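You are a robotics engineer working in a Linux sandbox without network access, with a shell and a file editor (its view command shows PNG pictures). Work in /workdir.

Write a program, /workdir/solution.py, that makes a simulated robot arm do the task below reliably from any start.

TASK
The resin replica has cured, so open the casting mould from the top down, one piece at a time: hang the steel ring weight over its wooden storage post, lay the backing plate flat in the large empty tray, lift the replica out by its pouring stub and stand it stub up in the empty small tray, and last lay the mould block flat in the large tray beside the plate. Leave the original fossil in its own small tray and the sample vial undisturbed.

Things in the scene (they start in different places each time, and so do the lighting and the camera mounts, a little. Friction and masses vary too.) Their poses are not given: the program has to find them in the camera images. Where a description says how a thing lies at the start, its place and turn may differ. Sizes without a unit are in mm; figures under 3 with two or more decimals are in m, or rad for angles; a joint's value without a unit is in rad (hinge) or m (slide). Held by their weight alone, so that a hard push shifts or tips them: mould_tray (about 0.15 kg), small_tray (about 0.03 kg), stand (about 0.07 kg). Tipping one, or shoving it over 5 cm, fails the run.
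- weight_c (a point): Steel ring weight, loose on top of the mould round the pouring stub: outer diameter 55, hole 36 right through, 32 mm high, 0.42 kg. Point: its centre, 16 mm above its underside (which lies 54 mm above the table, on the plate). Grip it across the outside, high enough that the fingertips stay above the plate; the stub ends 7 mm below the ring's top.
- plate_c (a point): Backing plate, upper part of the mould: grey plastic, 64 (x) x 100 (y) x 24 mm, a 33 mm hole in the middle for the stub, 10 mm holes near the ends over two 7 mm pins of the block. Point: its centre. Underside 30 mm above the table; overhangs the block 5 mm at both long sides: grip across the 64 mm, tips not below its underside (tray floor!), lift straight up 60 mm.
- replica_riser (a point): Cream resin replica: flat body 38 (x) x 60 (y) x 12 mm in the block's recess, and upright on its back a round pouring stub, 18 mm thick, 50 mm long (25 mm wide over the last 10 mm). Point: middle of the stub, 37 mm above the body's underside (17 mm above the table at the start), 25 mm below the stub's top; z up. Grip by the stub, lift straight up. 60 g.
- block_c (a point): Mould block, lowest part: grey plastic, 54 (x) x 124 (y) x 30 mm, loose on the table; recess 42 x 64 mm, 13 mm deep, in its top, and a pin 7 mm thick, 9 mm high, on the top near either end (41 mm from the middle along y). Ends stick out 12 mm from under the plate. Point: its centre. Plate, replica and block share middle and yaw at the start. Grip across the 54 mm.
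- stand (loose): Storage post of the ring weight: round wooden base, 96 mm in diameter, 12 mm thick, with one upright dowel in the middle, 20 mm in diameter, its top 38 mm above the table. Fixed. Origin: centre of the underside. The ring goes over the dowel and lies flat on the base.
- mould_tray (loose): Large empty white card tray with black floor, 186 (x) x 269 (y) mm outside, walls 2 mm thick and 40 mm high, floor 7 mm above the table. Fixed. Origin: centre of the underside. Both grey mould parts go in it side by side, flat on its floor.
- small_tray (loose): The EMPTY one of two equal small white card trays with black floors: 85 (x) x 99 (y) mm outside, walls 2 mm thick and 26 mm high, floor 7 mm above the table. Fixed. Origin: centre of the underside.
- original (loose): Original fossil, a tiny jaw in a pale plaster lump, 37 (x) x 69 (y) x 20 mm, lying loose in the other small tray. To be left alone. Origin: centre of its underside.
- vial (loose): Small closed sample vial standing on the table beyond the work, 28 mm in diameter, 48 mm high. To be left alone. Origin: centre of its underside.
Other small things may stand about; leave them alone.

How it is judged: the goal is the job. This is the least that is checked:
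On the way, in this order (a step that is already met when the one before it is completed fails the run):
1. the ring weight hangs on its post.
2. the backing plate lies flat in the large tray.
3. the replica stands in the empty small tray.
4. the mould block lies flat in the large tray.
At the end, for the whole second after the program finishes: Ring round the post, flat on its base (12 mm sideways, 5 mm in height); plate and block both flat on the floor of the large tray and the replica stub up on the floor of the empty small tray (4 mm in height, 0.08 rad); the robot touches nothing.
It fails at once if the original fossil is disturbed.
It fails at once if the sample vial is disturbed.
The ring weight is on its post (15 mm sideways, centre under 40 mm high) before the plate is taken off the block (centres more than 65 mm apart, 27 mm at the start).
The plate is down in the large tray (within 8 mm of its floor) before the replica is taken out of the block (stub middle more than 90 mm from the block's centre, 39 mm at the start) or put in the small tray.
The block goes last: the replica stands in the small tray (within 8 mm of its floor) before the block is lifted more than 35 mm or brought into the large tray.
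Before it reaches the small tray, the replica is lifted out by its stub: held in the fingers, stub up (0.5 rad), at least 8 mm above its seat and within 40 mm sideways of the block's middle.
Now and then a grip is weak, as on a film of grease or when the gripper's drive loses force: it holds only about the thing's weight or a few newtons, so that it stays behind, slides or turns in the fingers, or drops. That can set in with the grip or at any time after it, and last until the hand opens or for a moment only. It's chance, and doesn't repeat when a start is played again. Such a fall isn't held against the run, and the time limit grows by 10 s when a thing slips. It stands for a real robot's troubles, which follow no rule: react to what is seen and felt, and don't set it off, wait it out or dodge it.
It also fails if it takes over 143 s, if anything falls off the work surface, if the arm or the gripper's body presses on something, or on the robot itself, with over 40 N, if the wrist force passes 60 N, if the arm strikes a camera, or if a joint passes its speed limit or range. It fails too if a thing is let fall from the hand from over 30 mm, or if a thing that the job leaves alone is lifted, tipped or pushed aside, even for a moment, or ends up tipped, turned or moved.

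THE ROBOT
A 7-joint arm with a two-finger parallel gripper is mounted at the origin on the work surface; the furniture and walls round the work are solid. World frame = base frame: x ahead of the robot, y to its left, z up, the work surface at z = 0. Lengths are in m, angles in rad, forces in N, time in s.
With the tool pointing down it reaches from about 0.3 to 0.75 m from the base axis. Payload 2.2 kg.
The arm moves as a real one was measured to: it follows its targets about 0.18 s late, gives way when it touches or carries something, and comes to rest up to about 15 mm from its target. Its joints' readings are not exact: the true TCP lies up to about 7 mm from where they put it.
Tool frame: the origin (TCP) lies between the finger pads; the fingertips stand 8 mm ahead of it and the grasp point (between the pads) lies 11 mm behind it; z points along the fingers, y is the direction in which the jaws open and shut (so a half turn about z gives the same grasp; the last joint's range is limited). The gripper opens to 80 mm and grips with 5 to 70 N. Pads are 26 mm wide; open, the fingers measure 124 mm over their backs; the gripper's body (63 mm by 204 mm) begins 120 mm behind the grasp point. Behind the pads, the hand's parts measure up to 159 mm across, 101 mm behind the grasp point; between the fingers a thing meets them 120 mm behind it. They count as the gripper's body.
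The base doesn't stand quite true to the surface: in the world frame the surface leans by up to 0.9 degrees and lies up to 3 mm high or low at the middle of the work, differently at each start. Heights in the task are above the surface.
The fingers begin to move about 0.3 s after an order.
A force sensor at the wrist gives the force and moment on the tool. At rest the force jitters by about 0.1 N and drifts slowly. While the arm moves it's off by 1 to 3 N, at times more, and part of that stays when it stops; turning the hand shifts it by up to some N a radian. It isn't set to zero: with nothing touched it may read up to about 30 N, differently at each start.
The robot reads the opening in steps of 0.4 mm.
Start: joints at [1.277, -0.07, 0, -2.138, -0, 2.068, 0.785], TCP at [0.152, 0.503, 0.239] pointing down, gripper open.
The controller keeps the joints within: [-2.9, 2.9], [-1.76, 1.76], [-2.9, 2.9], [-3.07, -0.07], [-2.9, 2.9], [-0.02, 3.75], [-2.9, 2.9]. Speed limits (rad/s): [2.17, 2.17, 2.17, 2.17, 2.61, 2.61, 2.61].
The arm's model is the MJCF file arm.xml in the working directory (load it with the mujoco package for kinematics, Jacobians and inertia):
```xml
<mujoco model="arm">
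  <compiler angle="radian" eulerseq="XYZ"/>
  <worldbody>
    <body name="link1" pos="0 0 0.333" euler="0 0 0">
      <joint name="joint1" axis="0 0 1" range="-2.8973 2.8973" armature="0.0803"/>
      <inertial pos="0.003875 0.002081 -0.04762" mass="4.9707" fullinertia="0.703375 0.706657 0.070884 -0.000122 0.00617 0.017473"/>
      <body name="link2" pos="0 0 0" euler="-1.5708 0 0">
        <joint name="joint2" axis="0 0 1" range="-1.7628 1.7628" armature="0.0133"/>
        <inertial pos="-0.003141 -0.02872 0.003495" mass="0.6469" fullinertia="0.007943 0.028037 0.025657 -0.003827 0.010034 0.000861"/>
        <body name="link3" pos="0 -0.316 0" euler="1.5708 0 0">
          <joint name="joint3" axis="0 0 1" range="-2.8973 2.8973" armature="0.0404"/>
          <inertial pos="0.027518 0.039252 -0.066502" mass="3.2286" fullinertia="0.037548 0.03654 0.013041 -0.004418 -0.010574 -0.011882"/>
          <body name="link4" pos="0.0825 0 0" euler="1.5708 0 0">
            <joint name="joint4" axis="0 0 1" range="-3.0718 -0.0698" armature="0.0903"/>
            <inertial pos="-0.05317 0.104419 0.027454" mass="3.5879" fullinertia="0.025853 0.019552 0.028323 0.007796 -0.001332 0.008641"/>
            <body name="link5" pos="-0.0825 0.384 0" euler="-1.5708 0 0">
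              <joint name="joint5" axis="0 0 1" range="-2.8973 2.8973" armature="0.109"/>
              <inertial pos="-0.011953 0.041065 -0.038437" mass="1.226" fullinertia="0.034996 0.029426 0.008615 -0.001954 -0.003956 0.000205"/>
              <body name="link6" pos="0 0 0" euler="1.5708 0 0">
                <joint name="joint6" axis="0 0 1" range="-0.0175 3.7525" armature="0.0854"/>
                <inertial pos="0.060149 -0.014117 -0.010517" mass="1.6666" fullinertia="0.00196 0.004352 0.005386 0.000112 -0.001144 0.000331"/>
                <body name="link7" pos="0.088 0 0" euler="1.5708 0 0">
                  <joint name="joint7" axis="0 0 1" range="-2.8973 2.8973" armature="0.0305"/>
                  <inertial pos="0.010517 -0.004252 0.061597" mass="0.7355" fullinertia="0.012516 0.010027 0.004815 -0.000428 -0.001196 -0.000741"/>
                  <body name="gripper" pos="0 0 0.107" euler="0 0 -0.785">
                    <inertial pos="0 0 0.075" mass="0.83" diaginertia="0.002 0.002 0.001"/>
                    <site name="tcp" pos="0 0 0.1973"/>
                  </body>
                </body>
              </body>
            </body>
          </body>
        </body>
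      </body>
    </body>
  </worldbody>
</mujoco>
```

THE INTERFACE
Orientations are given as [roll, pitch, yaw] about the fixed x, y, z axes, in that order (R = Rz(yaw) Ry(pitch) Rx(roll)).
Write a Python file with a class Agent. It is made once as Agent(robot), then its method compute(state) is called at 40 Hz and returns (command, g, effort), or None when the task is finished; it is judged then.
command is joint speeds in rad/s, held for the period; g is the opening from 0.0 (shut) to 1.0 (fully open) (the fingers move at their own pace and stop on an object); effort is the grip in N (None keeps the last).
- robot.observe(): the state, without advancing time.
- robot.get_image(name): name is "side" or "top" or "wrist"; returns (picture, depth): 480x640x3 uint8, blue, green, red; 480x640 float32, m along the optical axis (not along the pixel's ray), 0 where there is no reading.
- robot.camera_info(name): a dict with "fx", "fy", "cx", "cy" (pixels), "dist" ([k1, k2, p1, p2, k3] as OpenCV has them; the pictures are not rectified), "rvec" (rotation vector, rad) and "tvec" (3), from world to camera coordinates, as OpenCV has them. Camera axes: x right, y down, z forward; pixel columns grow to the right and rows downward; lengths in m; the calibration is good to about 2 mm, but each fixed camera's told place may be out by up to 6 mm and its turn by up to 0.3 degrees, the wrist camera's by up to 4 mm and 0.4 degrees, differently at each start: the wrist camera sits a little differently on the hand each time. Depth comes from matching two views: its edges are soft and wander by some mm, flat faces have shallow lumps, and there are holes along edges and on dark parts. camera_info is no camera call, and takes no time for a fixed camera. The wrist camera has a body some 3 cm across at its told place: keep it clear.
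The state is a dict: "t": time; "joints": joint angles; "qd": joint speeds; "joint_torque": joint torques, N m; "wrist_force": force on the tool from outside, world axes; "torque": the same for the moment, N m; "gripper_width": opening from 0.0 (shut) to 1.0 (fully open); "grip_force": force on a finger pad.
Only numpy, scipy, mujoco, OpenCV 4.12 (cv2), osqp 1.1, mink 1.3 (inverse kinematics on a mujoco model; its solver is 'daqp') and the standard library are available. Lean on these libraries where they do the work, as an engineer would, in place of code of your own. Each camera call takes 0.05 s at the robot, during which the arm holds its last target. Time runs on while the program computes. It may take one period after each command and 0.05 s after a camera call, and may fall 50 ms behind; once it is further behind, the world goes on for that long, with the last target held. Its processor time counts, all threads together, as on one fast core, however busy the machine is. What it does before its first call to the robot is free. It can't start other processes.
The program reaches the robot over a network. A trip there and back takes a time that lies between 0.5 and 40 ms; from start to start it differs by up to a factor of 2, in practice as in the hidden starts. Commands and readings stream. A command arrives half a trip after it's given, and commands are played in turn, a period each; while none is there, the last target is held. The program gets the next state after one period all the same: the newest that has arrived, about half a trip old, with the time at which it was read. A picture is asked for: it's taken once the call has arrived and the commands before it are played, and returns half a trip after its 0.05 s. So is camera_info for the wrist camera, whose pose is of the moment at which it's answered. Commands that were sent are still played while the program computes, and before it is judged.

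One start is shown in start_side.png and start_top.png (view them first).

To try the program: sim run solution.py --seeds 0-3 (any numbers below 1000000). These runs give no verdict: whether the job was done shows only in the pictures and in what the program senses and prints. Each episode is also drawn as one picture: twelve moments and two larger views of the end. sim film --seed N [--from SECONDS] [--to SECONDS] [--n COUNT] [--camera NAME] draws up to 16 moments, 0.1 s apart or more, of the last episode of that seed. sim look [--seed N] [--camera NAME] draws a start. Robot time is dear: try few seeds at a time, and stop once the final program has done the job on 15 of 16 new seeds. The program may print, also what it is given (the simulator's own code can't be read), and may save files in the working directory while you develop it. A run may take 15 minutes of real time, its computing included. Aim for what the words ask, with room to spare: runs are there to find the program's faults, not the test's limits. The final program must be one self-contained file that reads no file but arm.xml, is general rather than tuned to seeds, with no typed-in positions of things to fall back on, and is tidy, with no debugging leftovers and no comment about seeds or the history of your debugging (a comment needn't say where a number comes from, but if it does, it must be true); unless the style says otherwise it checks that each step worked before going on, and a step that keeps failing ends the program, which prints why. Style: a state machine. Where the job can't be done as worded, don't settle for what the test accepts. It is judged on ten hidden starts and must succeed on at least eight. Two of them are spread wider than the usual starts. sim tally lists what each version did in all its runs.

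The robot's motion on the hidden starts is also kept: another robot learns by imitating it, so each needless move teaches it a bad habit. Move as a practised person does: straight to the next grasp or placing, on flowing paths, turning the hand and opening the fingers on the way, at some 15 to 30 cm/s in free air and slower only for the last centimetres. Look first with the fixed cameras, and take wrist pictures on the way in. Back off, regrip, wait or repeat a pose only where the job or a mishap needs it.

```bash
cd /workdir; ls -la; cat arm.xml | head -5; sim --help; nproc; python -V
```

View /workdir/start_side.png

View /workdir/start_top.png

```text
total 896
drwxr-xr-x  3 agent agent   4096 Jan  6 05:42 .
drwxr-xr-x 23 root  root    4096 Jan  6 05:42 ..
-rw-r--r--  1 agent agent   2541 Jan  1  1970 arm.xml
drwxr-xr-x  2 agent agent   4096 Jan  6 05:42 pics
-rw-r--r--  1 agent agent 436640 Jan  1  1970 start_side.png
-rw-r--r--  1 agent agent 460715 Jan  1  1970 start_top.png
<mujoco model="arm">
  <compiler angle="radian" eulerseq="XYZ"/>
  <worldbody>
    <body name="link1" pos="0 0 0.333" euler="0 0 0">
      <joint name="joint1" axis="0 0 1" range="-2.8973 2.8973" armature="0.0803"/>
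usage: sim [-h] {run,look,film,tally} ...

positional arguments:
  {run,look,film,tally}

options:
  -h, --help            show this help message and exit
4
Python 3.13.15
```

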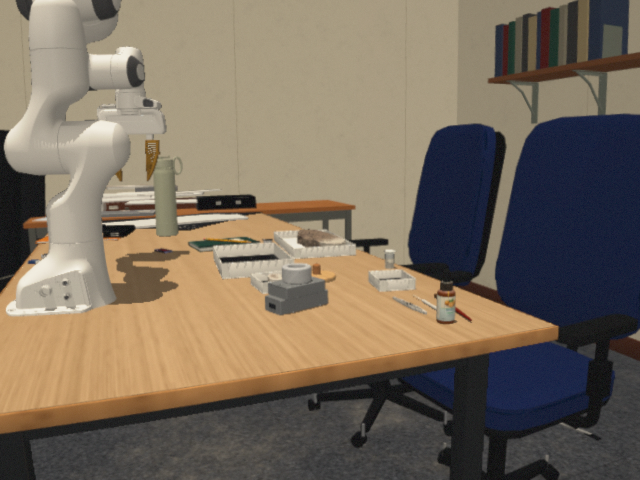

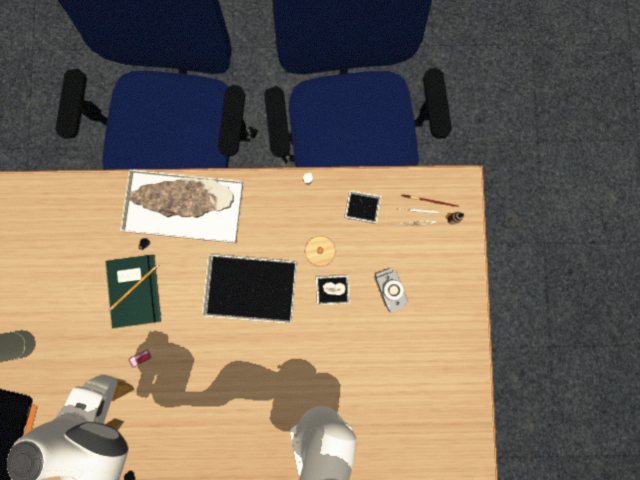

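```bash
cd /workdir; for c in run look film tally; do sim $c --help; done; ls pics; sim tally
```

```text
usage: sim run [-h] [--seeds SEEDS] [--film] program

positional arguments:
  program

options:
  -h, --help     show this help message and exit
  --seeds SEEDS
  --film
usage: sim look [-h] [--seed SEED] [--camera CAMERA]

options:
  -h, --help       show this help message and exit
  --seed SEED
  --camera CAMERA
usage: sim film [-h] [--seed SEED] [--from START] [--to STOP] [--n N]
                [--camera CAMERA]

options:
  -h, --help       show this help message and exit
  --seed SEED
  --from START
  --to STOP
  --n N
  --camera CAMERA
usage: sim tally [-h] [program]

positional arguments:
  program

options:
  -h, --help  show this help message and exit
no runs yet
```

```bash
cd /workdir; for s in 1 2 3 4 5 6; do sim look --seed $s --camera top; done; sim look --seed 1 --camera wrist; ls pics
```

```text
picture: /workdir/pics/look_1.png
picture: /workdir/pics/look_2.png
picture: /workdir/pics/look_3.png
picture: /workdir/pics/look_4.png
picture: /workdir/pics/look_5.png
picture: /workdir/pics/look_6.png
picture: /workdir/pics/look_7.png
look_1.png
look_2.png
look_3.png
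look_4.png
look_5.png
look_6.png
look_7.png
```

```bash
cd /workdir; python -c "
import cv2,numpy as np
ims=[cv2.imread(f'pics/look_{i}.png') for i in range(1,8)]
print([i.shape for i in ims])
c=[cv2.resize(i[130:400,100:520],None,fx=1.6,fy=1.6) for i in ims[:6]]
cv2.imwrite('m.png',np.vstack([np.hstack(c[i:i+2]) for i in (0,2,4)]))"
```

View /workdir/m.png

View /workdir/pics/look_7.png

```text
[(480, 640, 3), (480, 640, 3), (480, 640, 3), (480, 640, 3), (480, 640, 3), (480, 640, 3), (480, 640, 3)]
```

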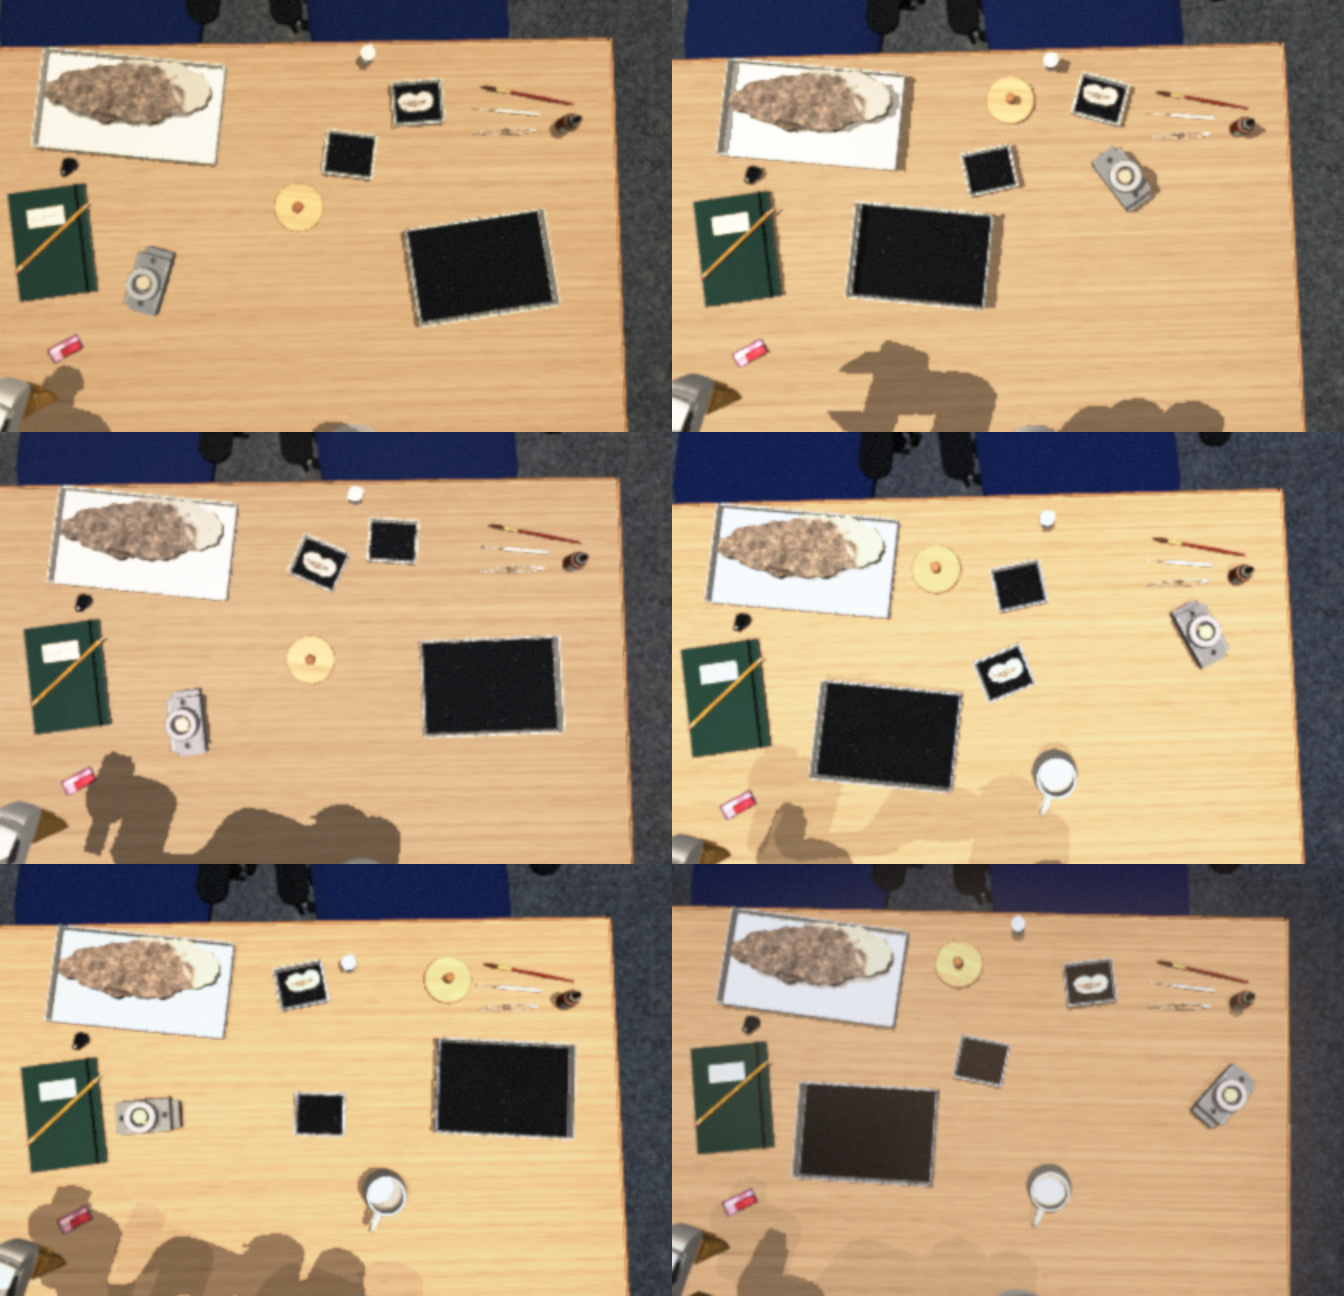

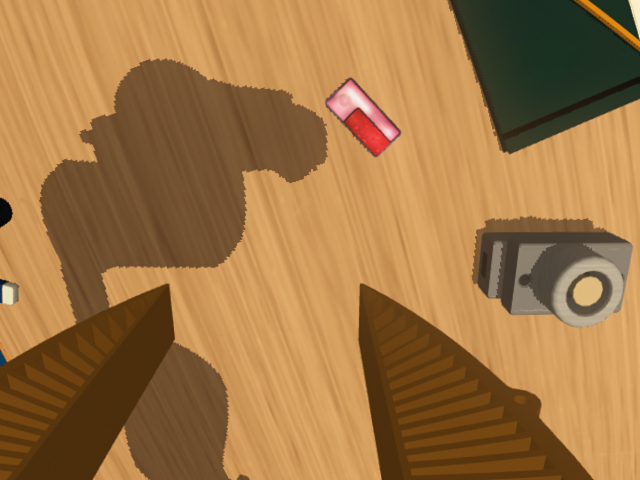

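```bash
cd /workdir; mkdir -p data; cat > cap.py <<'E'
import pickle,time,numpy as np,os
class Agent:
    def __init__(s,robot):
        s.r=robot
    def compute(s,st):
        d={'st':st}
        for n in('top','side','wrist'):
            d[n]=(*s.r.get_image(n),s.r.camera_info(n))
        import hashlib
        h=hashlib.md5(d['top'][2]['tvec'].__repr__().encode()).hexdigest()[:6]
        pickle.dump(d,open(f'/workdir/data/cap_{h}.pkl','wb'))
        print(h,st,[d[n][2] for n in('top','side','wrist')])
        return None
E
time sim run cap.py --seeds 1-6; ls data pics
```

```text
seed 1: ran (1.47 s)
  peaks (forces smoothed over 0.04 s; joint_speed as a share of its limit): {'wrist_N': 0.04, 'joint_speed': 0.0}
  printed:
    96e6e3 {'t': 0.0, 'joints': array([ 1.27700040e+00, -7.10698632e-02,  1.58239549e-07, -2.13733393e+00,
            6.79792141e-07,  2.06774414e+00,  7.84999057e-01]), 'qd': array([-0.00105958, -0.00041158,  0.00135956,  0.00162317,  0.00098262,
            0.00094972,  0.00060388]), 'joint_torque': array([ -0.34944293, -27.36895492,  -0.39976159,  22.51366728,
             0.5718212 ,   2.35704246,   0.17459525]), 'wrist_force': array([ 1.25228128, -7.79356304, -3.55981063]), 'torque': array([-0.0889676 ,  0.02089701, -0.08723237]), 'grip_force': 0.0, 'gripper_width': 1.000807453416149} [{'fx': 440.84652029629746, 'fy': 440.84652029629746, 'cx': 319.88190968162314, 'cy': 248.14521467895815, 'dist': array([-0.00292609,  0.        ,  0.        ,  0.        ,  0.        ]), 'rvec': array([ 2.18374519, -2.22583153,  0.05134962]), 'tvec': array([0.01025747, 0.51676294, 1.35953792])}, {'fx': 542.0269194826867, 'fy': 542.0269194826867, 'cx': 317.1963172243622, 'cy': 246.16999779922543, 'dist': array([-0.09618035,  0.        ,  0.        ,  0.        ,  0.        ]), 'rvec': array([ 1.7442373 , -0.34243523,  0.24770516]), 'tvec': array([-0.5004321 ,  0.1009717 ,  1.14182584])}, {'fx': 472.7130640406076, 'fy': 472.7130640406076, 'cx': 318.43292934768607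, 'cy': 240.49814855905095, 'dist': array([-0.10750278,  0.        ,  0.        ,  0.        ,  0.        ]), 'rvec': array([-2.83084185,  0.41898411,  0.05823147]), 'tvec': array([-0.01925716,  0.46775497,  0.57106028])}]
seed 2: ran (1.46 s)
  peaks (forces smoothed over 0.04 s; joint_speed as a share of its limit): {'wrist_N': 0.05, 'joint_speed': 0.0}
  printed:
    716338 {'t': 0.0, 'joints': array([ 1.27700292e+00, -7.10790589e-02,  1.53994504e-06, -2.13733392e+00,
           -1.62785178e-06,  2.06774149e+00,  7.85000392e-01]), 'qd': array([ 0.00082322,  0.00011118,  0.00104168, -0.00021298,  0.00082223,
            0.0013642 ,  0.00016285]), 'joint_torque': array([-2.59486772e-02, -2.77840937e+01, -8.00816006e-02,  2.23911595e+01,
            5.65397530e-01,  2.31779816e+00,  1.58390698e-01]), 'wrist_force': array([ -0.31633177,  -3.02256791, -11.83578326]), 'torque': array([ 0.09387687,  0.1692627 , -0.04654633]), 'grip_force': 0.0, 'gripper_width': 1.000807453416149} [{'fx': 440.84652029629746, 'fy': 440.84652029629746, 'cx': 319.88190968162314, 'cy': 248.14521467895815, 'dist': array([-0.00292609,  0.        ,  0.        ,  0.        ,  0.        ]), 'rvec': array([ 2.14278906, -2.20797839,  0.06732655]), 'tvec': array([0.02160596, 0.53395021, 1.36911476])}, {'fx': 542.0269194826867, 'fy': 542.0269194826867, 'cx': 317.1963172243622, 'cy': 246.16999779922543, 'dist': array([-0.09618035,  0.        ,  0.        ,  0.        ,  0.        ]), 'rvec': array([ 1.69685394, -0.32887364,  0.25362757]), 'tvec': array([-0.5011884 ,  0.12849852,  1.14078938])}, {'fx': 472.7130640406076, 'fy': 472.7130640406076, 'cx': 318.43292934768607, 'cy': 240.49814855905095, 'dist': array([-0.10750278,  0.        ,  0.        ,  0.        ,  0.        ]), 'rvec': array([-2.830845  ,  0.41898516,  0.05823097]), 'tvec': array([-0.0192633 ,  0.46774669,  0.57106811])}]
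seed 3: ran (1.46 s)
  peaks (forces smoothed over 0.04 s; joint_speed as a share of its limit): {'wrist_N': 0.05, 'joint_speed': 0.0}
  printed:
    b0af61 {'t': 0.0, 'joints': array([ 1.27699986e+00, -7.10783377e-02, -5.62509812e-05, -2.13733464e+00,
            3.05524977e-06,  2.06773986e+00,  7.85001124e-01]), 'qd': array([ 1.94719442e-04,  5.41425774e-04,  1.54484624e-04, -6.54227142e-04,
            8.12846044e-05, -5.77793118e-04,  3.35316902e-05]), 'joint_torque': array([  0.37090085, -27.71580759,   0.33445293,  22.39160848,
             0.57487279,   2.33050556,   0.17540707]), 'wrist_force': array([ 3.87094972, -0.05028577,  0.29367986]), 'torque': array([-6.54267473e-07, -5.30448116e-02, -3.08809804e-02]), 'grip_force': 0.0, 'gripper_width': 1.000807453416149} [{'fx': 440.84652029629746, 'fy': 440.84652029629746, 'cx': 319.88190968162314, 'cy': 248.14521467895815, 'dist': array([-0.00292609,  0.        ,  0.        ,  0.        ,  0.        ]), 'rvec': array([ 2.16601463, -2.19373306,  0.07333211]), 'tvec': array([0.01154536, 0.52923977, 1.36222814])}, {'fx': 542.0269194826867, 'fy': 542.0269194826867, 'cx': 317.1963172243622, 'cy': 246.16999779922543, 'dist': array([-0.09618035,  0.        ,  0.        ,  0.        ,  0.        ]), 'rvec': array([ 1.72935486, -0.29506457,  0.30932463]), 'tvec': array([-0.50176679,  0.06779317,  1.14403637])}, {'fx': 472.7130640406076, 'fy': 472.7130640406076, 'cx': 318.43292934768607, 'cy': 240.49814855905095, 'dist': array([-0.10750278,  0.        ,  0.        ,  0.        ,  0.        ]), 'rvec': array([-2.83083378,  0.41906443,  0.05824771]), 'tvec': array([-0.01925549,  0.46775185,  0.57105867])}]
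seed 4: ran (1.47 s)
  peaks (forces smoothed over 0.04 s; joint_speed as a share of its limit): {'wrist_N': 0.03, 'joint_speed': 0.0}
  printed:
    4786e5 {'t': 0.0, 'joints': array([ 1.27700055e+00, -7.10691940e-02,  8.49350513e-07, -2.13733097e+00,
            8.54271433e-07,  2.06774312e+00,  7.84996826e-01]), 'qd': array([-0.0003556 , -0.00084472, -0.0003574 ,  0.00102369,  0.00067858,
            0.00012487,  0.00017196]), 'joint_torque': array([ -0.23555521, -27.37725877,  -0.30231903,  22.50406456,
             0.5584067 ,   2.37331742,   0.15481857]), 'wrist_force': array([-9.59454566, -0.77088322, -2.92036145]), 'torque': array([ 0.01475583,  0.29699416, -0.10304924]), 'grip_force': 0.0, 'gripper_width': 1.000807453416149} [{'fx': 440.84652029629746, 'fy': 440.84652029629746, 'cx': 319.88190968162314, 'cy': 248.14521467895815, 'dist': array([-0.00292609,  0.        ,  0.        ,  0.        ,  0.        ]), 'rvec': array([ 2.15475288, -2.22599774,  0.08777639]), 'tvec': array([0.01393995, 0.55482549, 1.34285453])}, {'fx': 542.0269194826867, 'fy': 542.0269194826867, 'cx': 317.1963172243622, 'cy': 246.16999779922543, 'dist': array([-0.09618035,  0.        ,  0.        ,  0.        ,  0.        ]), 'rvec': array([ 1.72775654, -0.32251711,  0.29042369]), 'tvec': array([-0.51243863,  0.11305574,  1.13384081])}, {'fx': 472.7130640406076, 'fy': 472.7130640406076, 'cx': 318.43292934768607, 'cy': 240.49814855905095, 'dist': array([-0.10750278,  0.        ,  0.        ,  0.        ,  0.        ]), 'rvec': array([-2.83084093,  0.41898417,  0.05823168]), 'tvec': array([-0.01925648,  0.46775687,  0.57106101])}]
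seed 5: ran (1.46 s)
  peaks (forces smoothed over 0.04 s; joint_speed as a share of its limit): {'wrist_N': 0.04, 'joint_speed': 0.0}
  printed:
    bfa362 {'t': 0.0, 'joints': array([ 1.27700113e+00, -7.10822335e-02,  4.82472397e-07, -2.13733709e+00,
            1.26271466e-06,  2.06773562e+00,  7.84996426e-01]), 'qd': array([-5.57743495e-04, -1.21743029e-03,  5.06290125e-04, -6.89474219e-05,
            5.62889255e-04, -8.85241481e-04, -5.58495412e-04]), 'joint_torque': array([ -0.11103978, -27.83955517,  -0.16662151,  22.35959909,
             0.55271906,   2.31083543,   0.18085557]), 'wrist_force': array([ 1.92354899, -9.70830637, -1.8847398 ]), 'torque': array([-0.56472238, -0.19027628,  0.41298678]), 'grip_force': 0.0, 'gripper_width': 1.000807453416149} [{'fx': 440.84652029629746, 'fy': 440.84652029629746, 'cx': 319.88190968162314, 'cy': 248.14521467895815, 'dist': array([-0.00292609,  0.        ,  0.        ,  0.        ,  0.        ]), 'rvec': array([ 2.15150866, -2.19564337,  0.08099957]), 'tvec': array([0.0129795 , 0.53929089, 1.36312732])}, {'fx': 542.0269194826867, 'fy': 542.0269194826867, 'cx': 317.1963172243622, 'cy': 246.16999779922543, 'dist': array([-0.09618035,  0.        ,  0.        ,  0.        ,  0.        ]), 'rvec': array([ 1.70285683, -0.31746645,  0.23386079]), 'tvec': array([-0.48664816,  0.11259079,  1.15252666])}, {'fx': 472.7130640406076, 'fy': 472.7130640406076, 'cx': 318.43292934768607, 'cy': 240.49814855905095, 'dist': array([-0.10750278,  0.        ,  0.        ,  0.        ,  0.        ]), 'rvec': array([-2.83084529,  0.41898473,  0.05823065]), 'tvec': array([-0.01926144,  0.46774717,  0.57106472])}]
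seed 6: ran (1.46 s)
  peaks (forces smoothed over 0.04 s; joint_speed as a share of its limit): {'wrist_N': 0.04, 'joint_speed': 0.0}
  printed:
    92dbb1 {'t': 0.0, 'joints': array([ 1.27699821e+00, -7.10745818e-02,  5.98177519e-07, -2.13733354e+00,
           -2.23208458e-06,  2.06774441e+00,  7.84999668e-01]), 'qd': array([ 2.64617099e-05, -7.68028987e-04, -5.36890263e-04,  2.71480286e-04,
            7.01005361e-05,  4.56252751e-04,  1.19146650e-04]), 'joint_torque': array([ -0.31139339, -27.47060518,  -0.38329916,  22.47268355,
             0.54552166,   2.35144795,   0.16428892]), 'wrist_force': array([-4.33965715, 10.94000086,  1.22525845]), 'torque': array([0.29088378, 0.1053607 , 0.08995424]), 'grip_force': 0.0, 'gripper_width': 1.000807453416149} [{'fx': 440.84652029629746, 'fy': 440.84652029629746, 'cx': 319.88190968162314, 'cy': 248.14521467895815, 'dist': array([-0.00292609,  0.        ,  0.        ,  0.        ,  0.        ]), 'rvec': array([ 2.21329014, -2.1615532 ,  0.05913528]), 'tvec': array([-0.01713108,  0.52912608,  1.37951072])}, {'fx': 542.0269194826867, 'fy': 542.0269194826867, 'cx': 317.1963172243622, 'cy': 246.16999779922543, 'dist': array([-0.09618035,  0.        ,  0.        ,  0.        ,  0.        ]), 'rvec': array([ 1.72982671, -0.32528766,  0.26352643]), 'tvec': array([-0.4934146 ,  0.10887656,  1.15464015])}, {'fx': 472.7130640406076, 'fy': 472.7130640406076, 'cx': 318.43292934768607, 'cy': 240.49814855905095, 'dist': array([-0.10750278,  0.        ,  0.        ,  0.        ,  0.        ]), 'rvec': array([-2.83084304,  0.41898405,  0.05823093]), 'tvec': array([-0.01925682,  0.46775456,  0.57105948])}]
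6 run
data:
cap_4786e5.pkl
cap_716338.pkl
cap_92dbb1.pkl
cap_96e6e3.pkl
cap_b0af61.pkl
cap_bfa362.pkl

pics:
look_1.png
look_2.png
look_3.png
look_4.png
look_5.png
look_6.png
look_7.png

real	0m8.042s
user	0m0.027s
sys	0m0.004s
```

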